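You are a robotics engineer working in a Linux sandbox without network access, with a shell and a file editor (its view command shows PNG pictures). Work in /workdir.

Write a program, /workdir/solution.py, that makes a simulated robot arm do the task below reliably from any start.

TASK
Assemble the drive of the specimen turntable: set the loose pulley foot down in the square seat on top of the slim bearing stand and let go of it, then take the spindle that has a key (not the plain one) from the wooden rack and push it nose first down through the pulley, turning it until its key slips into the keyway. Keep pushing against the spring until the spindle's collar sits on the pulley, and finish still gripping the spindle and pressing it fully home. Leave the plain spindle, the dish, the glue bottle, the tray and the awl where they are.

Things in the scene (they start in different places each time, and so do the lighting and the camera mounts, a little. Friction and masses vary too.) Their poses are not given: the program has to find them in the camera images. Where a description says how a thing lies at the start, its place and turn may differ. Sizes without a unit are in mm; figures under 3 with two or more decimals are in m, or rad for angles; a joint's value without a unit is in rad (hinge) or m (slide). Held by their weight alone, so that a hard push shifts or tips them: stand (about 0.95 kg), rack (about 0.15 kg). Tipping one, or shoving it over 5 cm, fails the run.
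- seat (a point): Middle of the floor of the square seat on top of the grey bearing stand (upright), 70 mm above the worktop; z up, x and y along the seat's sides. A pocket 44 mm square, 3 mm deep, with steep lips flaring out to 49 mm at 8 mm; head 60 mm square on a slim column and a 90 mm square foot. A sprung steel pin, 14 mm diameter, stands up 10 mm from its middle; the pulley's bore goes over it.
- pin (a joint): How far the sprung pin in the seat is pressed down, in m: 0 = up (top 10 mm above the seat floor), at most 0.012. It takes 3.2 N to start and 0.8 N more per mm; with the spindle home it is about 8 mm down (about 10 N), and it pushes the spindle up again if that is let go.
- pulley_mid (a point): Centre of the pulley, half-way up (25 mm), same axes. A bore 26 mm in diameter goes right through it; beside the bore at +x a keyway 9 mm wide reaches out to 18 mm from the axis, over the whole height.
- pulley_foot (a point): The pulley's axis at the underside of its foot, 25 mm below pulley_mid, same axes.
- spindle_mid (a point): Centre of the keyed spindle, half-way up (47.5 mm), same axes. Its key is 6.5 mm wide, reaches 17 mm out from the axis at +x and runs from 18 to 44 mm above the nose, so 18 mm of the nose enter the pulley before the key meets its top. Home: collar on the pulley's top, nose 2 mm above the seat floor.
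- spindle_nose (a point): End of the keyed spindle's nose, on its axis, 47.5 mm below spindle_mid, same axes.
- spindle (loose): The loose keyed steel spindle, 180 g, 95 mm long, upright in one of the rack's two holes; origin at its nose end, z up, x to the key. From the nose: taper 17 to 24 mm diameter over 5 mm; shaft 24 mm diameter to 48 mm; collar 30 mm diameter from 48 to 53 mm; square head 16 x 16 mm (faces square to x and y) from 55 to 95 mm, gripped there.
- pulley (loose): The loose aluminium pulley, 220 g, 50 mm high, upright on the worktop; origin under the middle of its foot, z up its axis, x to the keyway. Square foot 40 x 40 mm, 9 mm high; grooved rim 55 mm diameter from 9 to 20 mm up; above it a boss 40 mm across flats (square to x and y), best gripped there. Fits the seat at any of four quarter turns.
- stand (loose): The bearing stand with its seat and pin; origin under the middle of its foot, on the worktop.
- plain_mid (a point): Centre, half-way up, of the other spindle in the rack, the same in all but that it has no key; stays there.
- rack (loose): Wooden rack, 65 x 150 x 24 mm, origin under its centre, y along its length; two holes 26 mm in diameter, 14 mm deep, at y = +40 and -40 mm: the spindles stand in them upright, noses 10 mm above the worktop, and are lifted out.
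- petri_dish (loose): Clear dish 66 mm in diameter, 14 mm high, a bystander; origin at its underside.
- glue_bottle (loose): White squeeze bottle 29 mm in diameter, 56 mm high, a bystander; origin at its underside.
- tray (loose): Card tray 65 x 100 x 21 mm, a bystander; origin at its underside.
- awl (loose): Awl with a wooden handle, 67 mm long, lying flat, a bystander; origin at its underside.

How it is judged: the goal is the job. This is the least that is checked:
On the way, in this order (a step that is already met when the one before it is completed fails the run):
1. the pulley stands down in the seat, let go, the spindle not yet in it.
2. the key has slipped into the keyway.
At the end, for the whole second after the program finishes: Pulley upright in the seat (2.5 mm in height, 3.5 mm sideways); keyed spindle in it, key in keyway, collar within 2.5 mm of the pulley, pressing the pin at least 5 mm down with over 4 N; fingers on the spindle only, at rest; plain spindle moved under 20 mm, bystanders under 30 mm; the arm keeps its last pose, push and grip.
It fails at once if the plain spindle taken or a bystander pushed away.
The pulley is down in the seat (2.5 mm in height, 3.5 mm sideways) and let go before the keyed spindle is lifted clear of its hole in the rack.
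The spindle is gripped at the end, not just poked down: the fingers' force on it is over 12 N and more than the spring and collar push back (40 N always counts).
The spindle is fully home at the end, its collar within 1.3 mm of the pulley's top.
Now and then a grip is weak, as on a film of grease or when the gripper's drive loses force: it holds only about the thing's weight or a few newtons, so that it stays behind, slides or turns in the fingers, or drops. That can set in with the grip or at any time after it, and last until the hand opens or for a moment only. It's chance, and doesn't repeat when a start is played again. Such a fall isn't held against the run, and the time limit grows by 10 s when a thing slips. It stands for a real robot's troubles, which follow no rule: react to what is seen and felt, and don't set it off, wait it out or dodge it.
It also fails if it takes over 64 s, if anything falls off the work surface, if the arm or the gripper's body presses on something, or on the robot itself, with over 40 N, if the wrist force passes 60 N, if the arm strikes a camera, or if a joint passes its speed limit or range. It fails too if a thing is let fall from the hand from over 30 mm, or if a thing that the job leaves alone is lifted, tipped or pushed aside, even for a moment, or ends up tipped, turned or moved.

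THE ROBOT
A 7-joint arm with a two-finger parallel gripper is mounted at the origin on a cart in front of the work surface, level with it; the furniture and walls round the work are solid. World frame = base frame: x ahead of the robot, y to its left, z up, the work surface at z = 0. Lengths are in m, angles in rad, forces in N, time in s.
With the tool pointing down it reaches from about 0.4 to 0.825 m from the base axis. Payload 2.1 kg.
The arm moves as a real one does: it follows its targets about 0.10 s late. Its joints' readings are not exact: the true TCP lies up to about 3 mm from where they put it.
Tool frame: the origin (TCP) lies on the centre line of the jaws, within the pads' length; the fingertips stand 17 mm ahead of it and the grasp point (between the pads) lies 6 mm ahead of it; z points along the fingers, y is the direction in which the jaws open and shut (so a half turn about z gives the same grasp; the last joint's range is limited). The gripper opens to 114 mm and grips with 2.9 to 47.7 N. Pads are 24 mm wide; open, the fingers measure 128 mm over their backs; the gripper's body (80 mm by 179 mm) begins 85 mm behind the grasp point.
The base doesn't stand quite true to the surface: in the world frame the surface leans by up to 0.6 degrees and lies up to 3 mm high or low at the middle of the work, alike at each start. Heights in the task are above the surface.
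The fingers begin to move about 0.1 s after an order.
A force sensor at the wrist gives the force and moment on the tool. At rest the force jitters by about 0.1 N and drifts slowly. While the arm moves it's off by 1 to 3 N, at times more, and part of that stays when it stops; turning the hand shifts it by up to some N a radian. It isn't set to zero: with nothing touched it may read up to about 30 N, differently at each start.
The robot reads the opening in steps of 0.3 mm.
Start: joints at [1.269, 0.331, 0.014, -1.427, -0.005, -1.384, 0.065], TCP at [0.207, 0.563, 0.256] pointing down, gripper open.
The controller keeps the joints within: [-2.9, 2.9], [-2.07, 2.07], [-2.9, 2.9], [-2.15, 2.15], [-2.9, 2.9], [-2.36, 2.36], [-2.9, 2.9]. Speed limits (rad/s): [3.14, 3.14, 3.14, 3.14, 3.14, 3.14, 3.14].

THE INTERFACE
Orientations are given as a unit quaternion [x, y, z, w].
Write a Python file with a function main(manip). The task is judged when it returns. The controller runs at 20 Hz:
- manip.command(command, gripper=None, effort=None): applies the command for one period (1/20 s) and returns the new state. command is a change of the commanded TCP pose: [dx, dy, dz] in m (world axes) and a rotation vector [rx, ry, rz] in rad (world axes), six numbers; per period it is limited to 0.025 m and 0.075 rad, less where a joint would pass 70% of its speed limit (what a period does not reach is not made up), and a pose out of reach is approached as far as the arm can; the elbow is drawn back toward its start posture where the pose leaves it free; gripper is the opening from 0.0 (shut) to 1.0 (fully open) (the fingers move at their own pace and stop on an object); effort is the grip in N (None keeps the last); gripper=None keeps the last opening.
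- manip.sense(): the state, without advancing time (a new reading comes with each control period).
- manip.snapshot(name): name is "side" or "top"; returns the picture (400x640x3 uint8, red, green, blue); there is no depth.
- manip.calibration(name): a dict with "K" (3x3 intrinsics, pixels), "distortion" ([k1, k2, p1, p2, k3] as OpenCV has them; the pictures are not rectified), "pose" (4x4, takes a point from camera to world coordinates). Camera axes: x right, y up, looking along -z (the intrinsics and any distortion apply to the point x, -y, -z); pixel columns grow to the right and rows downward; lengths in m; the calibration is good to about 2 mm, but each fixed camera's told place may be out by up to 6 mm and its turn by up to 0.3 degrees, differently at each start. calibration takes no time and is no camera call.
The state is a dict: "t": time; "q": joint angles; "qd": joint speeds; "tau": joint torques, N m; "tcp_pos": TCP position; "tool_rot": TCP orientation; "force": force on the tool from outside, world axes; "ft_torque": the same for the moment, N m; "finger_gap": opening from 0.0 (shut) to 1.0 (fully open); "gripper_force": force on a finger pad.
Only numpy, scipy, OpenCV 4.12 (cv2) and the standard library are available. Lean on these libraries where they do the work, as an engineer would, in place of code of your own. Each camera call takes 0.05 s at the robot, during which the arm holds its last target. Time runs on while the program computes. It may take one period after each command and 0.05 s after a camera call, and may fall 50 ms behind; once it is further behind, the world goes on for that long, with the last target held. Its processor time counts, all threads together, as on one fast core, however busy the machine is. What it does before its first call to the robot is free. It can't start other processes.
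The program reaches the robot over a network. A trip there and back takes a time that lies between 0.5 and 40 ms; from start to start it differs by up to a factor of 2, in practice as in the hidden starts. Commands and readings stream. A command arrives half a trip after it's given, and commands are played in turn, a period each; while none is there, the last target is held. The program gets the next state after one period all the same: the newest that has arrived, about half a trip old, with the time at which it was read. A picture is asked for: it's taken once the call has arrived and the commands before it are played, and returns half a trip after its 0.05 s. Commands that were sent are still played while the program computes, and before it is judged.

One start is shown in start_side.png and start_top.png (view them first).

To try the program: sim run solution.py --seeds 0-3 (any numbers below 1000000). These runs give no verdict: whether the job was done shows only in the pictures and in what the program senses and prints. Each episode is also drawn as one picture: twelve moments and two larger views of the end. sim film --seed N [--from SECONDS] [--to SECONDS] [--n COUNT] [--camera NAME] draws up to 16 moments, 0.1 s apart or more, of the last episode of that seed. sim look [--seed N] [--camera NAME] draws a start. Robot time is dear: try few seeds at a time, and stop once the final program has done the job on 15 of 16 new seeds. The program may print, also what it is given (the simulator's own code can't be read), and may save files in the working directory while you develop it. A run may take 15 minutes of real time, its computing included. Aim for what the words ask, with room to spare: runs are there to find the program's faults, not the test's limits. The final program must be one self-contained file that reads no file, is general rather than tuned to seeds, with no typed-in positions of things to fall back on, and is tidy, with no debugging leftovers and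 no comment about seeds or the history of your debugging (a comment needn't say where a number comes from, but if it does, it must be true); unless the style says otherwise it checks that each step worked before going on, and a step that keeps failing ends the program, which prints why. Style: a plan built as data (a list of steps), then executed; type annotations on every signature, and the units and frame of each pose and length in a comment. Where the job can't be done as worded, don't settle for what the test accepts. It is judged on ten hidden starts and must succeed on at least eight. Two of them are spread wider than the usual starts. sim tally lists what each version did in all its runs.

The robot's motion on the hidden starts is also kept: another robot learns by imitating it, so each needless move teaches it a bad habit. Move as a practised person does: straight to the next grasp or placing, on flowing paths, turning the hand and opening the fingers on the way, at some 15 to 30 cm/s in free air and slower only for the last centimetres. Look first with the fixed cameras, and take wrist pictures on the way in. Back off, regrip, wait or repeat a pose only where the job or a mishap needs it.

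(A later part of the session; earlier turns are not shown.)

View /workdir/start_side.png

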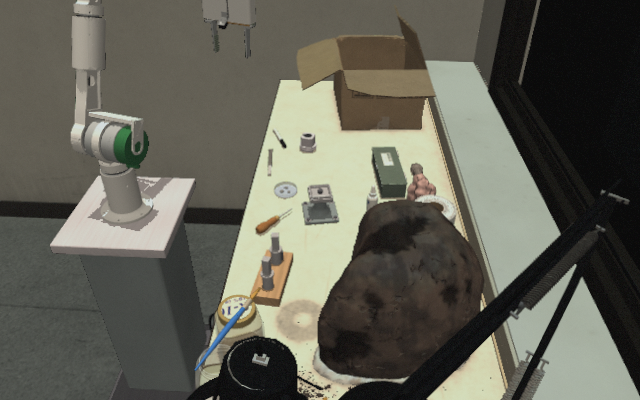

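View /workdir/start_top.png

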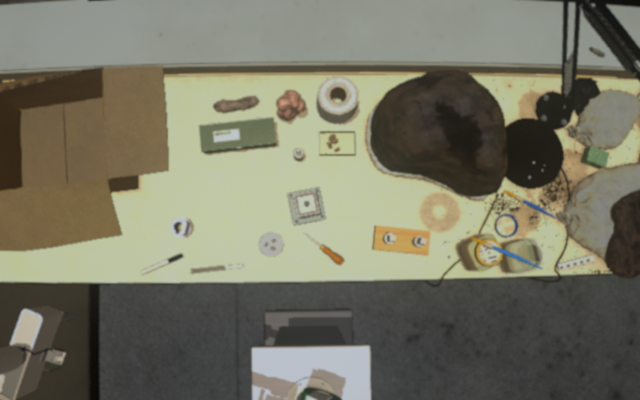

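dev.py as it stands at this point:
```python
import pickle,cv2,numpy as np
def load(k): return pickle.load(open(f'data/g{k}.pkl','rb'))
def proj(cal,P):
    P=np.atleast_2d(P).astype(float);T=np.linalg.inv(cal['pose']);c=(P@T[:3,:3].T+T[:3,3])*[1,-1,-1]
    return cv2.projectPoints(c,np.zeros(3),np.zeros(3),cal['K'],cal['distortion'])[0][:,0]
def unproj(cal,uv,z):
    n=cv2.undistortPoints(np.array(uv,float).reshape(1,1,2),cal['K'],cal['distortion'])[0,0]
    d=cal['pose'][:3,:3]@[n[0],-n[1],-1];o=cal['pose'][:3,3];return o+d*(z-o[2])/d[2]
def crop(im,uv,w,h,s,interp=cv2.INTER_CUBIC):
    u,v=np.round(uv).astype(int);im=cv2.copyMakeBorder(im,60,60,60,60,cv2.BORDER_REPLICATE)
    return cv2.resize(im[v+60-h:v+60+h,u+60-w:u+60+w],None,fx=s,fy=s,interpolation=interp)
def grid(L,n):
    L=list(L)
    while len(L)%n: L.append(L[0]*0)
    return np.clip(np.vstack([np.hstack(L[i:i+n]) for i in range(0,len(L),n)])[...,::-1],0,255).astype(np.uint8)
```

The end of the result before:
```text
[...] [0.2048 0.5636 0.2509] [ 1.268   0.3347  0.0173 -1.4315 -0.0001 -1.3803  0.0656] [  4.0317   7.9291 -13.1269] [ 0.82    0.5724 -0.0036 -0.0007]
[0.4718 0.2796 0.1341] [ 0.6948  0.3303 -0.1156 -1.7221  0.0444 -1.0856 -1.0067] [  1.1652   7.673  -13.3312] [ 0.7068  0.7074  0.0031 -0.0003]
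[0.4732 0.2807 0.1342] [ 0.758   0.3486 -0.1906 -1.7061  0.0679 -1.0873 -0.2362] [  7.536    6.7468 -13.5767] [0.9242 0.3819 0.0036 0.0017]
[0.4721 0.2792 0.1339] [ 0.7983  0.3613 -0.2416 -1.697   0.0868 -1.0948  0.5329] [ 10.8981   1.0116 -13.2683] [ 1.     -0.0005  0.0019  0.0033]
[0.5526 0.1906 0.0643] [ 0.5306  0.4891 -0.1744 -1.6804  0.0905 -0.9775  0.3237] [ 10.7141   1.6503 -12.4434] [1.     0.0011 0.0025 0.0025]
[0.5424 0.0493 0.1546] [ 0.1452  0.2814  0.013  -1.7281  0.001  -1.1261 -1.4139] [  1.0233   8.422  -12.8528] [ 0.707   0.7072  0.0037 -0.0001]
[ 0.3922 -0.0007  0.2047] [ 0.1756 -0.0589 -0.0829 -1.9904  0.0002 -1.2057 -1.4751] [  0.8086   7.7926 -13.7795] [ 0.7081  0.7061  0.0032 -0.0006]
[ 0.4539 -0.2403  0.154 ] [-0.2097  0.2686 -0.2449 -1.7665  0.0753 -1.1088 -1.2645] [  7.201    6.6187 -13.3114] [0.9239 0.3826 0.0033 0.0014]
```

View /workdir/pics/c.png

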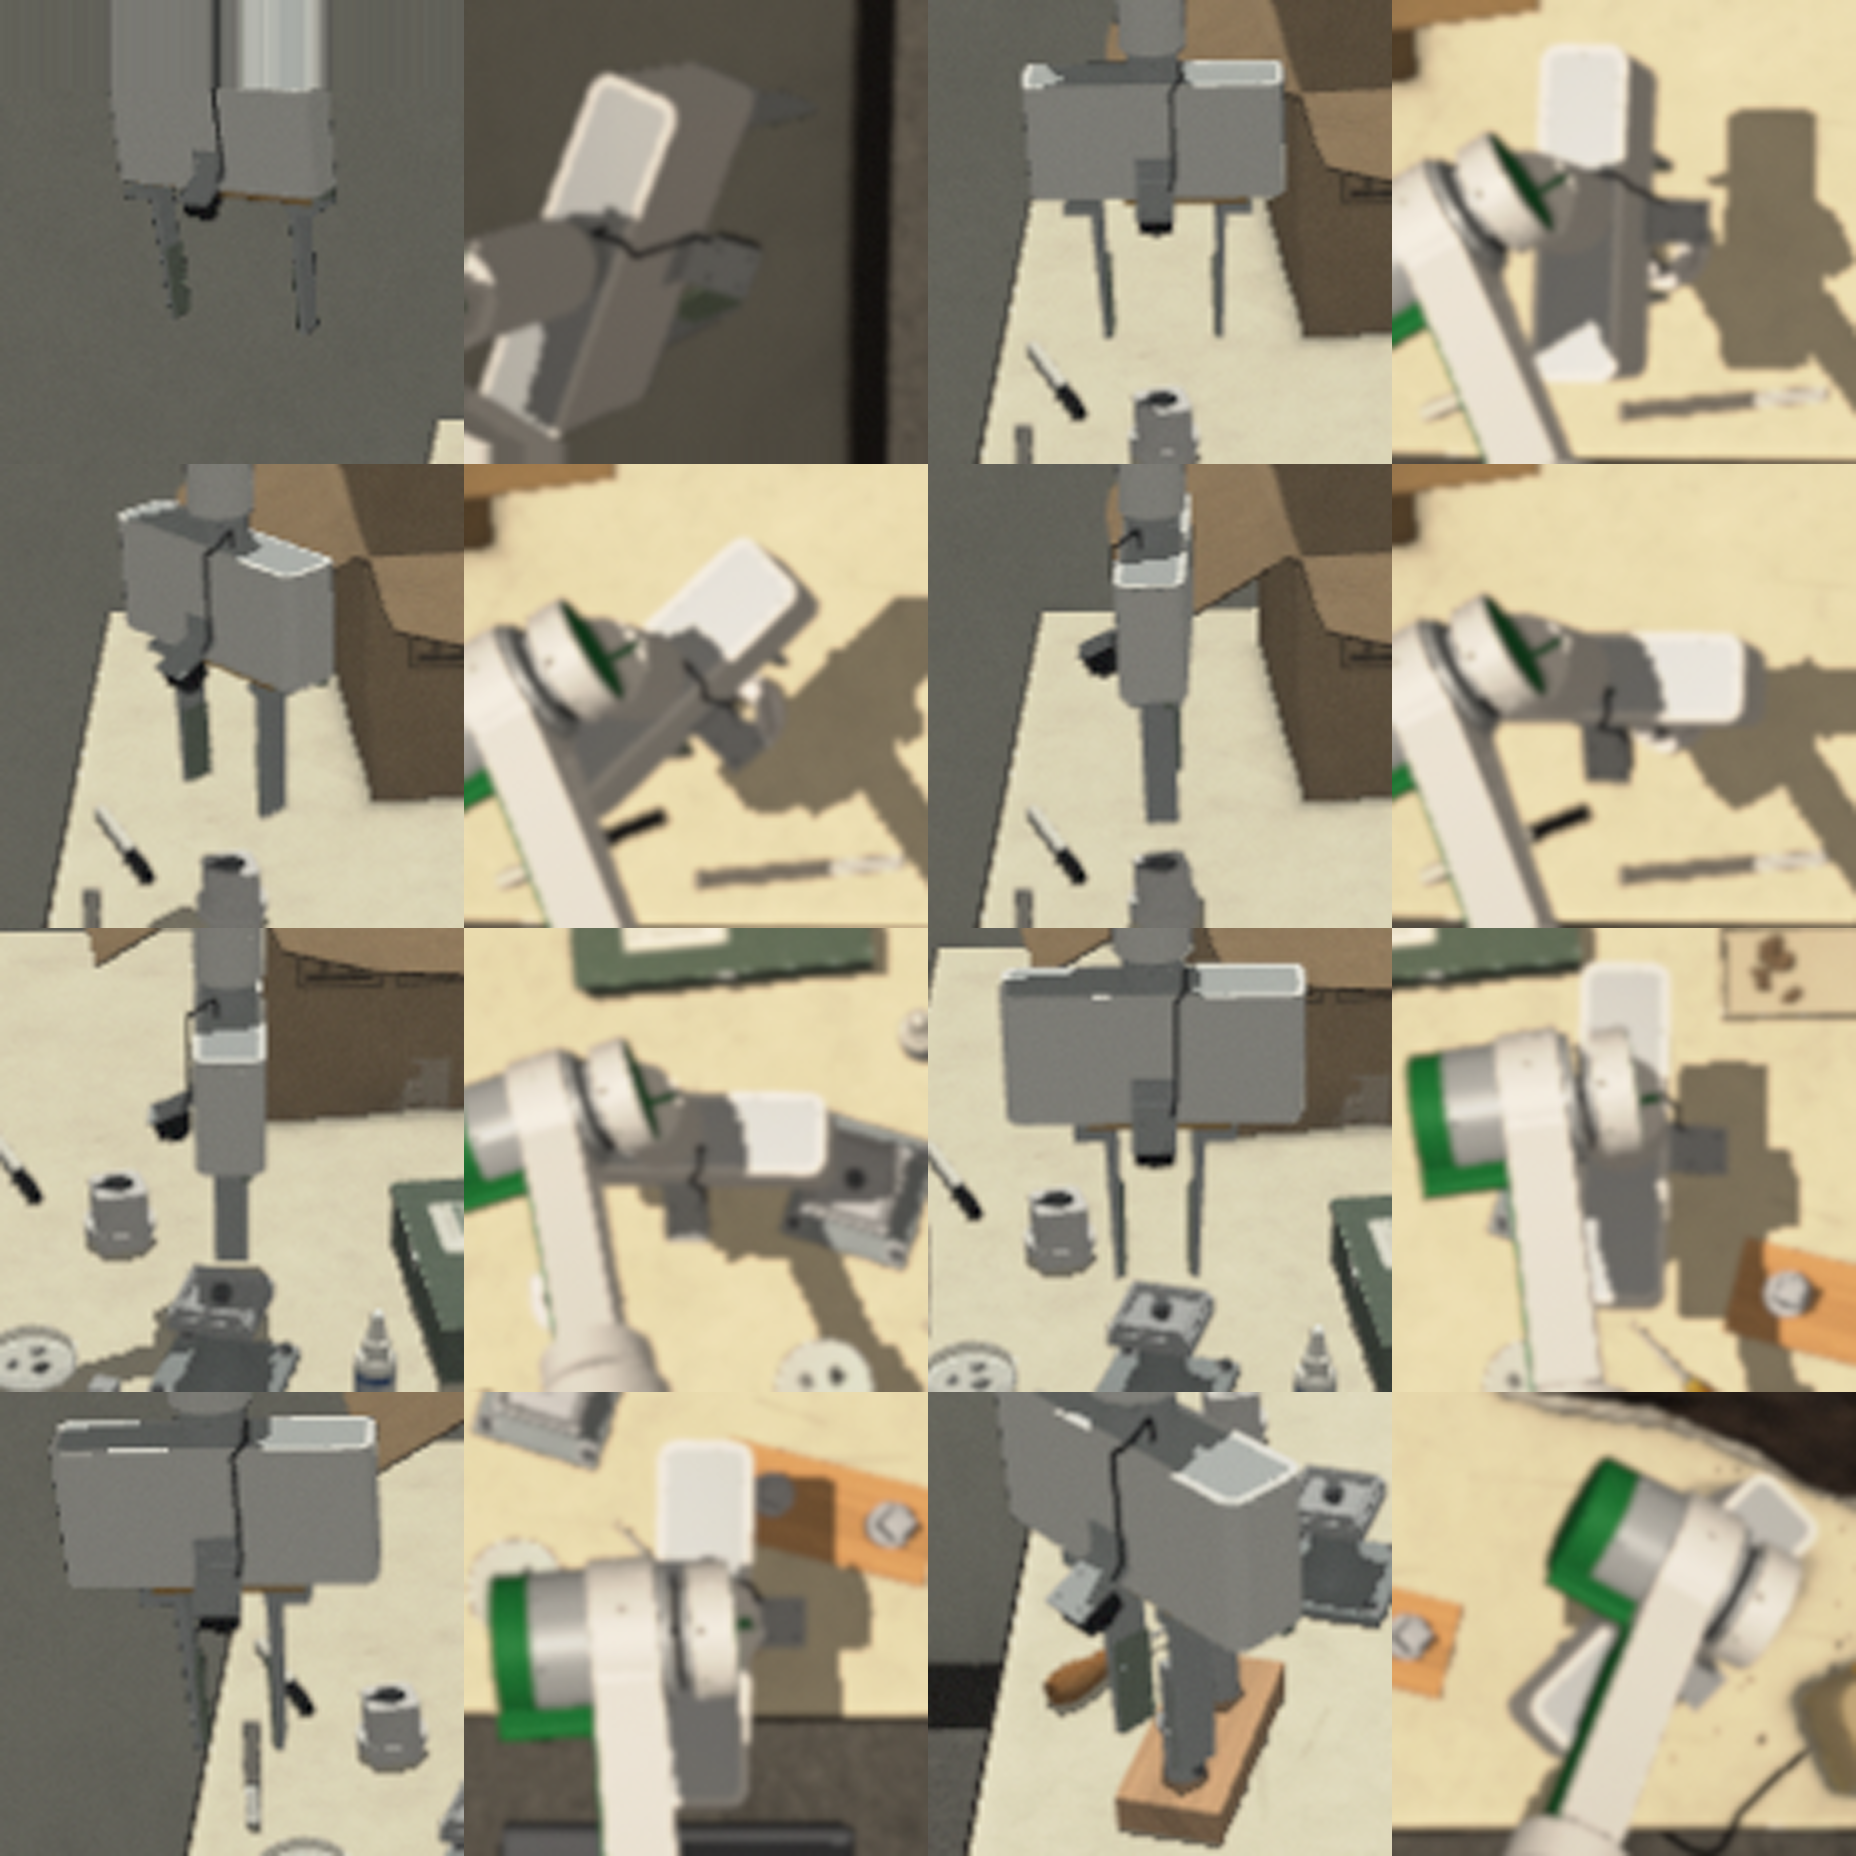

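```bash
cd /workdir; cat > vis.py <<'E'
from __future__ import annotations

from dataclasses import dataclass, field
from typing import Any, Callable, Iterable, Sequence

import cv2
import numpy as np
from scipy.optimize import least_squares
from scipy.spatial.transform import Rotation

cv2.setNumThreads(1)
Array = np.ndarray
QUARTER = np.pi / 2

# Part sizes in m; heights are above the part's own origin.
SEAT_FLOOR, SEAT_LIP = 0.070, 0.078
PULLEY_TOP = 0.050
SPINDLE_TOP, KEY_START, COLLAR = 0.095, 0.018, 0.048
RACK_TOP, RACK_FLOOR, RACK_PITCH = 0.024, 0.010, 0.040


def wrap(angle: float, period: float = 2 * np.pi) -> float:
    """The angle nearest to zero that equals `angle` modulo `period` (rad)."""
    return (angle + period / 2) % period - period / 2


def turn(yaw: float) -> Array:
    """Plane rotation matrix for `yaw` (rad)."""
    c, s = np.cos(yaw), np.sin(yaw)
    return np.array([[c, -s], [s, c]])


# ---------------------------------------------------------------- cameras

@dataclass
class Camera:
    K: Array           # px
    distortion: Array
    pose: Array        # camera to world, m
    blur: float        # sigma of the lens blur, px

    def project(self, points: Array) -> Array:
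        """World points (n x 3, m) to pixels (n x 2)."""
        local = (np.atleast_2d(points) - self.pose[:3, 3]) @ self.pose[:3, :3]
        x, y = -local[:, 0] / local[:, 2], local[:, 1] / local[:, 2]
        k1, k2, p1, p2, k3 = self.distortion
        r2 = x * x + y * y
        radial = 1 + r2 * (k1 + r2 * (k2 + r2 * k3))
        u = x * radial + 2 * p1 * x * y + p2 * (r2 + 2 * x * x)
        v = y * radial + 2 * p2 * x * y + p1 * (r2 + 2 * y * y)
        return np.column_stack([u, v]) * np.diag(self.K)[:2] + self.K[:2, 2]


@dataclass
class View:
    camera: Camera
    image: Array       # RGB, 0..255


# ---------------------------------------------------------------- drawings of the parts

def disc(diameter: float) -> Array:
    """Outline (m) of a circle about the origin."""
    a = np.linspace(0, 2 * np.pi, 20, endpoint=False)
    return diameter / 2 * np.column_stack([np.cos(a), np.sin(a)])


def box(dx: float, dy: float, bevel: float = 0.0) -> Array:
    """Outline (m) of a rectangle about the origin, its corners cut by `bevel`."""
    corner = np.array([[dx / 2, dy / 2 - bevel], [dx / 2 - bevel, dy / 2]])
    return np.vstack([corner * sign for sign in ((1, 1), (-1, 1), (-1, -1), (1, -1))])


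def place(outline: Array, pose: Sequence[float]) -> Array:
    """Outline in a part's frame to the world; pose is x, y (m), yaw (rad) in the world."""
    return outline @ turn(pose[2]).T + pose[:2]


def at(outline: Array, z: float) -> Array:
    """Outline (m) as points in space at height z (m)."""
    points = np.empty((len(outline), 3))
    points[:, :2], points[:, 2] = outline, z
    return points


@dataclass
class Drawing:
    """Convex patches in the world (m), painted in turn, each with the name of its colour."""
    light: Sequence[float] = (0.0, 0.0)  # a shadow's shift in world x, y per unit of height
    patches: list[tuple[Array, str, tuple[int, ...]]] = field(default_factory=list)

    def patch(self, points: Array, paint: str, within: tuple[int, ...] = ()) -> int:
        """Add a patch, clipped to the patches `within` (0: the background); returns its number."""
        self.patches.append((points, paint, within))
        return len(self.patches)

    def prism(self, outline: Array, z0: float, z1: float, side: str, top: str) -> int:
        """Add an upright prism between heights z0 and z1 (m); returns its top's number."""
        self.patch(np.vstack([at(outline, z0), at(outline, z1)]), side)
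        return self.patch(at(outline, z1), top)

    def shadow(self, casters: Iterable[tuple[Array, float, float]], z: float, on: int,
               paint: str) -> None:
        """Add the shadows of prisms (outline, z0, z1) on the level patch `on` at height z (m)."""
        light = np.asarray(self.light)
        for outline, z0, z1 in casters:
            ends = [outline + light * (h - z) for h in (z0, z1)]
            self.patch(at(np.vstack(ends), z), paint, (on,))


D = dict(foot=.008, col=.028, head0=.060, bolt=.036, boltd=.010, bolth=.003, bev=.005)


def draw_stand(d: Drawing, pose: Array, eye: Array) -> None:
    """The stand at pose x, y (m), yaw (rad) in the world."""
    foot = place(box(0.090, 0.090), pose), 0.0, D['foot']
    column = place(disc(D['col']), pose), D['foot'], D['head0']
    head = place(box(0.060, 0.060), pose), D['head0'], SEAT_LIP
    d.shadow([foot, column, head], 0.0, 0, "shade")
    top = d.prism(*foot, "side", "foot")
    d.shadow([column, head], foot[2], top, "foot shade")
    for corner in box(2 * D['bolt'], 2 * D['bolt'])[::2]:
        d.prism(place(disc(D['boltd']) + corner, pose), foot[2], foot[2] + D['bolth'], "dark", "pin")
    d.prism(*column, "side", "side")
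    d.prism(*head, "head side", "lip")
    wall = d.patch(at(place(box(0.049, 0.049), pose), SEAT_LIP), "wall")
    d.patch(at(place(box(0.044, 0.044), pose), SEAT_FLOOR), "floor", (wall,))
    d.prism(place(disc(0.014), pose), SEAT_FLOOR, SEAT_FLOOR + 0.010, "dark", "pin")


def draw_pulley(d: Drawing, pose: Array, eye: Array, z: float = 0.0) -> None:
    """The pulley at pose x, y (m), yaw (rad) in the world, its foot at height z (m)."""
    foot = place(box(0.040, 0.040), pose), z, z + 0.009
    rim = place(disc(0.055), pose), z + 0.009, z + 0.020
    boss = place(box(0.040, 0.040, D['bev']), pose), z + 0.020, z + PULLEY_TOP
    d.shadow([rim, boss], z, 0, "shade")
    d.prism(*foot, "rim side", "rim side")
    top = d.prism(*rim, "rim side", "top")
    d.shadow([boss], rim[2], top, "rim shade")
    d.prism(*boss, "side", "top")
    holes = [place(disc(0.026), pose), place(box(0.010, 0.009) + (0.013, 0), pose)]
    walls = tuple(d.patch(at(hole, boss[2]), "dark") for hole in holes)
    for hole in holes:
        d.patch(at(hole, z), "through", walls)


def spindle_prisms(pose: Array, z: float) -> list[tuple[Array, float, float]]:
    """Shaft, collar and head of a spindle at pose x, y (m), yaw (rad), its nose at height z (m)."""
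    return [(place(disc(0.024), pose), max(z + 0.003, RACK_TOP), z + COLLAR),
            (place(disc(0.030), pose), z + COLLAR, z + 0.053),
            (place(box(0.016, 0.016), pose), z + 0.053, z + SPINDLE_TOP)]


def draw_spindle(d: Drawing, pose: Array, eye: Array, keyed: bool, z: float) -> None:
    """A spindle at pose x, y (m), yaw (rad), nose at height z (m), seen from `eye` (world, m)."""
    shaft, collar, head = spindle_prisms(pose, z)
    key = place(box(0.0055, 0.0065) + (0.01425, 0), pose), z + KEY_START, z + 0.044
    key_in_front = turn(pose[2])[:, 0] @ (eye[:2] - pose[:2]) > 0
    if keyed and not key_in_front:
        d.prism(*key, "key", "key top")
    d.prism(*shaft, "side", "side")
    if keyed and key_in_front:
        d.prism(*key, "key", "key top")
    top = d.prism(*collar, "side", "top")
    d.shadow([head], collar[2], top, "side")
    d.prism(*head, "side", "top")


def rack_holes(pose: Array) -> Array:
    """World x, y (m) of the two holes of a rack at pose x, y (m), yaw (rad)."""
    return place(np.array([[0, RACK_PITCH], [0, -RACK_PITCH]]), pose)


def draw_rack(d: Drawing, pose: Array, eye: Array, spindles: Array | None = None,
              keyed: int | None = None) -> None:
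    """The rack and its spindles (2 x 3); poses are x, y (m), yaw (rad) in the world."""
    if spindles is None:
        spindles = np.column_stack([rack_holes(pose), [pose[2] + 0.4] * 2])
    block = place(box(0.065, 0.150), pose), 0.0, RACK_TOP
    casters = [prism for s in spindles for prism in spindle_prisms(s, RACK_FLOOR)]
    d.shadow([block] + casters, 0.0, 0, "shade")
    top = d.prism(*block, "wood side", "wood")
    d.shadow(casters, RACK_TOP, top, "wood shade")
    for i in np.argsort(-np.linalg.norm(spindles[:, :2] - eye[:2], axis=1)):
        draw_spindle(d, spindles[i], eye, i == keyed, RACK_FLOOR)


# ---------------------------------------------------------------- comparing drawings with pictures

Painter = Callable[[Drawing, Array, Array], None]
SUBPIXELS = 4
# Paints that are a fixed fraction of another one's brightness.
TINTS = {"key": ("side", 0.45), "key top": ("side", 0.7)}


def coverage(drawing: Drawing, camera: Camera, corner: Array, size: Array) -> dict[str, Array]:
    """Share of each pixel that each paint covers, in a window at `corner` of `size` (px)."""
    pixels = camera.project(np.vstack([points for points, _, _ in drawing.patches]))
    pixels = np.round(((pixels - corner + 0.5) * SUBPIXELS - 0.5) * 16).astype(np.int32)
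    canvas = np.zeros(size[::-1] * SUBPIXELS, np.uint8)
    shares = {"background": np.zeros(256, np.uint8)}
    shares["background"][0] = 255
    first = 0
    for number, (points, paint, within) in enumerate(drawing.patches, 1):
        hull = cv2.convexHull(pixels[first:first + len(points)])
        first += len(points)
        if within:
            stencil = cv2.fillConvexPoly(np.zeros_like(canvas), hull, 1, shift=4).view(bool)
            for under in within:
                np.putmask(canvas, stencil & (canvas == under), number)
        else:
            cv2.fillConvexPoly(canvas, hull, number, shift=4)
        paint, tint = TINTS.get(paint, (paint, 1.0))
        shares.setdefault(paint, np.zeros(256, np.uint8))[number] = 255 * tint
    small = (cv2.resize(cv2.LUT(canvas, table), tuple(size), interpolation=cv2.INTER_AREA)
             for table in shares.values())
    return {paint: cv2.GaussianBlur(layer.astype(np.float32) / 255, (0, 0), camera.blur)
            for paint, layer in zip(shares, small)}


class Window:
    """The pixels of one view on and round a drawing, for comparing similar drawings with."""

    NOISE = 14.0  # colour difference beyond which a pixel counts as an outlier

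    def __init__(self, view: View, drawing: Drawing, margin: int = 3) -> None:
        self.camera = view.camera
        solids = [points for points, _, within in drawing.patches if not within]
        pixels = view.camera.project(np.vstack(solids))
        limit = np.array(view.image.shape[1::-1])
        self.corner = np.clip(pixels.min(0).astype(int) - margin - 1, 0, limit - 8)
        self.size = np.clip(pixels.max(0).astype(int) + margin + 3, self.corner + 8, limit) - self.corner
        (u, v), (w, h) = self.corner, self.size
        mask = np.zeros((h, w), np.uint8)
        for points in solids:
            hull = cv2.convexHull(np.round(view.camera.project(points) - self.corner).astype(np.int32))
            cv2.fillConvexPoly(mask, hull, 1)
        kernel = cv2.getStructuringElement(cv2.MORPH_ELLIPSE, (2 * margin + 1,) * 2)
        self.mask = cv2.dilate(mask, kernel) > 0
        self.seen = view.image[v:v + h, u:u + w][self.mask].astype(np.float32)

    def residual(self, drawing: Drawing) -> Array:
        """Robust colour differences of the pixels, with each paint given its best colour."""
        layers = coverage(drawing, self.camera, self.corner, self.size)
        shares = np.column_stack([layer[self.mask] for layer in layers.values()])
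        ridge = 0.02 * np.eye(len(layers))
        weight = np.ones((len(shares), 1), np.float32)
        for _ in range(2):
            weighted = (shares * weight).T
            colours = np.linalg.solve(weighted @ shares + ridge, weighted @ self.seen + 0.02 * 100)
            error = (shares @ colours - self.seen) / self.NOISE
            squared = (error * error).mean(1, keepdims=True) + 1e-9
            weight = 1 / (1 + squared)
        self.colours = dict(zip(layers, colours)); self.model = shares @ colours
        return (error * np.sqrt(np.log1p(squared) / squared / 3)).ravel()

    def cost(self, drawing: Drawing) -> float:
        return float(np.sum(self.residual(drawing) ** 2))


def refine(residual: Callable[[Array], Array], start: Array, steps: Sequence[float],
           rounds: int = 5) -> Array:
    """Least squares from `start`, with derivatives taken over `steps` (in the unknowns' units)."""
    last: dict[str, Array] = {}

    def scaled(x: Array) -> Array:
        last["r"] = residual(start + (x - 1) * steps)
        return last["r"]

    def jacobian(x: Array) -> Array:
        here = last["r"]
        last["sign"] = sign = -last.get("sign", -1)
        return np.column_stack([(scaled(x + sign * e) - here) * sign for e in np.eye(len(x))])

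    result = least_squares(scaled, np.ones(len(start)), jacobian, max_nfev=rounds, xtol=2e-2,
                           ftol=1e-3)
    return start + (result.x - 1) * steps


def drawn(painter: Painter, view: View, pose: Array, light: Sequence[float]) -> Drawing:
    drawing = Drawing(light)
    painter(drawing, pose, view.camera.pose[:3, 3])
    return drawing


# ---------------------------------------------------------------- finding the parts

GRID = 0.003                                  # m per cell of the search maps
SEARCH = np.array([[0.27, -0.48], [0.78, 0.50]])  # world x, y (m): the bench within reach
# Rough colours, as fractions of the bare worktop's, for the first search.
ROUGH = {"background": 1.0, "shade": 0.8, "side": 0.45, "rim side": 0.5, "head side": 0.5,
         "top": 0.9, "rim shade": 0.7, "dark": 0.2, "through": 0.8, "foot": 0.62,
         "foot shade": 0.45, "lip": 0.7, "wall": 0.6, "floor": 0.85, "pin": 0.35,
         "wood": (0.98, 0.76, 0.55), "wood side": (0.55, 0.42, 0.32), "wood shade": (0.8, 0.6, 0.42)}


def plan_view(camera: Camera, image: Array, low: Array, cells: Sequence[int], z: float) -> Array:
    """The picture resampled on the level plane at height z (m), from world x, y = `low` (m)."""
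    xy = np.indices(cells).reshape(2, -1).T * GRID + low
    pixels = camera.project(at(xy, z)).reshape(*cells, 2).astype(np.float32)
    return cv2.remap(image.astype(np.float32), pixels, None, cv2.INTER_LINEAR)


def features(plan: Array) -> Array:
    """Brightness and warmth of a plan view whose colours are fractions of the worktop's."""
    grey = plan.mean(2)
    return np.dstack([grey, (plan[..., 0] - plan[..., 2]) / (grey + 0.3) * 1.5]).astype(np.float32)


def likeness(view: View, painter: Painter, z: float, radius: float, yaws: Array) -> Array:
    """Correlation with a part for each yaw (rad) and search cell, within `radius` at height z (m)."""
    n = round(radius / GRID)
    cells = np.round((SEARCH[1] - SEARCH[0]) / GRID).astype(int)
    plan = plan_view(view.camera, view.image, SEARCH[0] - n * GRID, cells + 2 * n, z)
    sample = plan[::4, ::4].reshape(-1, 3)
    grey = sample.mean(1)
    worktop = np.median(sample[grey > np.percentile(grey, 70)], axis=0)
    plan = features(plan / worktop)
    middle = SEARCH.mean(0)
    corner = view.camera.project(at(middle[None], z))[0].astype(int) - 60
    maps = []
    for yaw in yaws:
        layers = coverage(drawn(painter, view, np.r_[middle, yaw], (0, 0)), view.camera, corner,
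                          np.array([120, 120]))
        image = np.ones(view.image.shape, np.float32)
        image[corner[1]:corner[1] + 120, corner[0]:corner[0] + 120] = sum(
            layer[..., None] * np.broadcast_to(ROUGH[paint], 3) for paint, layer in layers.items())
        template = plan_view(view.camera, image, middle - n * GRID, (2 * n + 1,) * 2, z)
        maps.append(cv2.matchTemplate(plan, features(template), cv2.TM_CCOEFF_NORMED))
    return np.array(maps)


def search(views: Sequence[View], painter: Painter, z: float, radius: float, yaws: Array,
           taken: Sequence[Array] = ()) -> tuple[list[Array], float]:
    """Rough world pose (x, y in m, yaw in rad) of a part in each view, and the mean correlation."""
    maps = [likeness(view, painter, z, radius, yaws) for view in views]
    reach = 5  # cells by which the cameras may disagree
    kernel = np.ones((2 * reach + 1,) * 2, np.uint8)
    total = np.mean([[cv2.dilate(layer, kernel) for layer in stack] for stack in maps], axis=0)
    for xy in taken:
        offset = np.indices(total.shape[1:]).transpose(1, 2, 0) * GRID + SEARCH[0] - xy
        total[:, np.linalg.norm(offset, axis=2) < 0.065] = -1
    k, *cell = np.unravel_index(total.argmax(), total.shape)
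    low = np.maximum(np.array(cell) - reach, 0)
    poses = []
    for stack in maps:
        near = stack[k, low[0]:cell[0] + reach + 1, low[1]:cell[1] + reach + 1]
        poses.append(np.r_[SEARCH[0] + (low + np.unravel_index(near.argmax(), near.shape)) * GRID, yaws[k]])
    return poses, float(total.max())
E
cat > t1.py <<'E'
from dev import *
from vis import *
import time
np.set_printoptions(precision=3,suppress=True,linewidth=200)
def views(k):
    d=load(k);return [View(Camera(**d[n+'_cal'],blur=b),np.mean(d[n][:2],0).astype(np.float32)) for n,b in(('top',.9),('side',.5))]
if __name__=='__main__':
  out={}
  for k in range(20):
    V=views(k);t=time.time()
    s,a=search(V,draw_stand,.04,.07,np.arange(6)*QUARTER/6)
    r,b=search(V,draw_rack,.03,.09,np.arange(12)*np.pi/12-QUARTER)
    p,c=search(V,draw_pulley,.035,.04,np.arange(4)*QUARTER/4,[s[0][:2],*rack_holes(r[0])])
    print(k,*s,round(a,2),*r,round(b,2),*p,round(c,2),round(time.time()-t,2));out[k]=(s,r,p)
  pickle.dump(out,open('logs/rough.pkl','wb'))
E
OMP_NUM_THREADS=1 python t1.py
```

```text
0 [0.546 0.093 1.309] [0.543 0.099 1.309] 0.79 [ 0.465 -0.093 -0.262] [ 0.459 -0.093 -0.262] 0.74 [0.477 0.273 0.393] [0.462 0.3   0.393] 0.66 0.83
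1 [0.546 0.072 0.262] [0.552 0.066 0.262] 0.83 [ 0.474 -0.216  0.   ] [ 0.48  -0.225  0.   ] 0.88 [0.45  0.237 0.   ] [0.459 0.231 0.   ] 0.76 0.77
2 [0.561 0.09  1.309] [0.561 0.105 1.309] 0.79 [ 0.492 -0.111 -0.262] [ 0.492 -0.105 -0.262] 0.8 [0.57  0.228 1.178] [0.567 0.258 1.178] 0.68 0.74
3 [0.579 0.093 0.   ] [0.582 0.096 0.   ] 0.82 [ 0.552 -0.132  0.   ] [ 0.555 -0.132  0.   ] 0.74 [0.483 0.291 1.178] [0.486 0.303 1.178] 0.67 0.79
4 [ 0.555 -0.012  1.309] [ 0.558 -0.015  1.309] 0.9 [ 0.468 -0.24   0.   ] [ 0.474 -0.243  0.   ] 0.89 [0.564 0.198 1.178] [0.567 0.201 1.178] 0.76 0.77
5 [0.51  0.012 0.   ] [0.507 0.018 0.   ] 0.87 [ 0.381 -0.213 -0.262] [ 0.381 -0.21  -0.262] 0.52 [0.48  0.216 1.178] [0.477 0.225 1.178] 0.69 0.81
6 [ 0.447 -0.048  0.   ] [ 0.453 -0.039  0.   ] 0.86 [ 0.384 -0.285  0.262] [ 0.384 -0.264  0.262] 0.41 [0.459 0.336 0.393] [0.468 0.354 0.393] 0.78 1.23
7 [0.465 0.099 1.309] [0.459 0.108 1.309] 0.87 [ 0.405 -0.162 -0.262] [ 0.399 -0.159 -0.262] 0.65 [0.471 0.306 1.178] [0.465 0.315 1.178] 0.65 0.92
8 [0.537 0.066 0.262] [0.537 0.063 0.262] 0.83 [ 0.447 -0.204 -0.262] [ 0.45  -0.207 -0.262] 0.81 [0.495 0.225 0.   ] [0.501 0.222 0.   ] 0.65 1.03
9 [ 0.543 -0.06   0.262] [ 0.531 -0.057  0.262] 0.87 [ 0.405 -0.273 -0.262] [ 0.396 -0.264 -0.262] 0.6 [0.459 0.303 0.393] [0.447 0.318 0.393] 0.74 0.94
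10 [ 0.549 -0.075  1.309] [ 0.546 -0.063  1.309] 0.79 [ 0.432 -0.255  0.   ] [ 0.429 -0.246  0.   ] 0.77 [0.696 0.273 0.   ] [0.684 0.258 0.   ] 0.64 1.19
11 [ 0.411 -0.051  1.309] [ 0.42  -0.048  1.309] 0.64 [ 0.399 -0.273  0.   ] [ 0.408 -0.261  0.   ] 0.63 [0.549 0.264 0.393] [0.558 0.282 0.393] 0.68 0.89
12 [0.546 0.024 1.309] [0.54  0.024 1.309] 0.79 [ 0.516 -0.222  0.   ] [ 0.513 -0.219  0.   ] 0.76 [0.549 0.18  0.   ] [0.546 0.183 0.   ] 0.68 0.92
13 [0.513 0.066 1.309] [0.504 0.072 1.309] 0.78 [ 0.435 -0.165  0.262] [ 0.429 -0.162  0.262] 0.83 [0.558 0.279 0.393] [0.552 0.291 0.393] 0.66 0.87
14 [0.525 0.063 0.262] [0.522 0.054 0.262] 0.8 [ 0.42  -0.15  -0.262] [ 0.42  -0.168 -0.262] 0.83 [ 0.531 -0.096  0.   ] [ 0.534 -0.117  0.   ] 0.68 0.89
15 [0.579 0.021 1.309] [0.579 0.021 1.309] 0.85 [ 0.489 -0.207  0.262] [ 0.483 -0.204  0.262] 0.84 [0.465 0.189 0.785] [0.465 0.189 0.785] 0.76 0.83
16 [0.591 0.015 0.   ] [0.594 0.021 0.   ] 0.82 [ 0.48  -0.192  0.   ] [ 0.483 -0.189  0.   ] 0.88 [0.459 0.138 1.178] [0.465 0.144 1.178] 0.8 0.81
17 [ 0.456 -0.039  0.   ] [ 0.456 -0.048  0.   ] 0.79 [ 0.369 -0.267  0.   ] [ 0.372 -0.267  0.   ] 0.48 [0.471 0.222 1.178] [0.474 0.219 1.178] 0.65 0.82
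18 [0.516 0.012 1.309] [0.51  0.018 1.309] 0.81 [ 0.447 -0.255  0.   ] [ 0.441 -0.249  0.   ] 0.75 [0.699 0.276 0.   ] [0.684 0.255 0.   ] 0.63 0.82
19 [0.546 0.069 1.309] [0.546 0.069 1.309] 0.85 [ 0.465 -0.168  0.   ] [ 0.462 -0.177  0.   ] 0.88 [0.699 0.276 0.   ] [0.687 0.246 0.   ] 0.63 0.84
```

```bash
cd /workdir; cat > t2.py <<'E'
from t1 import *
R=pickle.load(open('logs/rough.pkl','rb'))
pul=[(.472,.284),(.449,.234),(.57,.242),(.48,.298),(.564,.192),(.48,.211),(.462,.33),(.471,.298),(.5,.22),(.466,.299),(.507,.285),(.554,.261),(.551,.176),(.561,.276),(.537,.171),(.465,.187),(.459,.14),(.471,.219),(.426,.312),(.457,.256)]
for z,rad in((.05,.024),(.05,.03),(.05,.036),(.04,.03)):
  o=[]
  for k in range(20):
    V=views(k)
    M=[cv2.dilate(likeness(v,draw_pulley,z,rad,np.array([.4,2,3.6,5.2])).max(0),np.ones((11,11))) for v in V]
    xy=np.indices(M[0].shape).transpose(1,2,0)*GRID+SEARCH[0]
    d=np.linalg.norm(xy-pul[k],axis=2);ds=np.linalg.norm(xy-R[k][0][0][:2],axis=2)
    f=(d>.04)&(ds>.065)
    for h in rack_holes(R[k][1][0]): f&=np.linalg.norm(xy-h,axis=2)>.065
    o.append([x for m in M+[(M[0]+M[1])/2] for x in (m[d<.02].max(),m[d<.02].max()-m[f].max())])
  print(z,rad,np.min(o,0),np.mean(o,0))
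E
OMP_NUM_THREADS=1 python t2.py
```

```text
0.05 0.024 [ 0.36  -0.375  0.821  0.     0.59  -0.157] [ 0.52  -0.178  0.883  0.132  0.7    0.036]
0.05 0.03 [ 0.326 -0.378  0.681 -0.028  0.539 -0.131] [ 0.481 -0.219  0.882  0.136  0.678  0.019]
0.05 0.036 [ 0.324 -0.384  0.694 -0.031  0.571 -0.091] [ 0.499 -0.206  0.891  0.126  0.69   0.054]
0.04 0.03 [ 0.334 -0.366  0.635 -0.006  0.515 -0.133] [ 0.479 -0.22   0.877  0.123  0.675  0.052]
```

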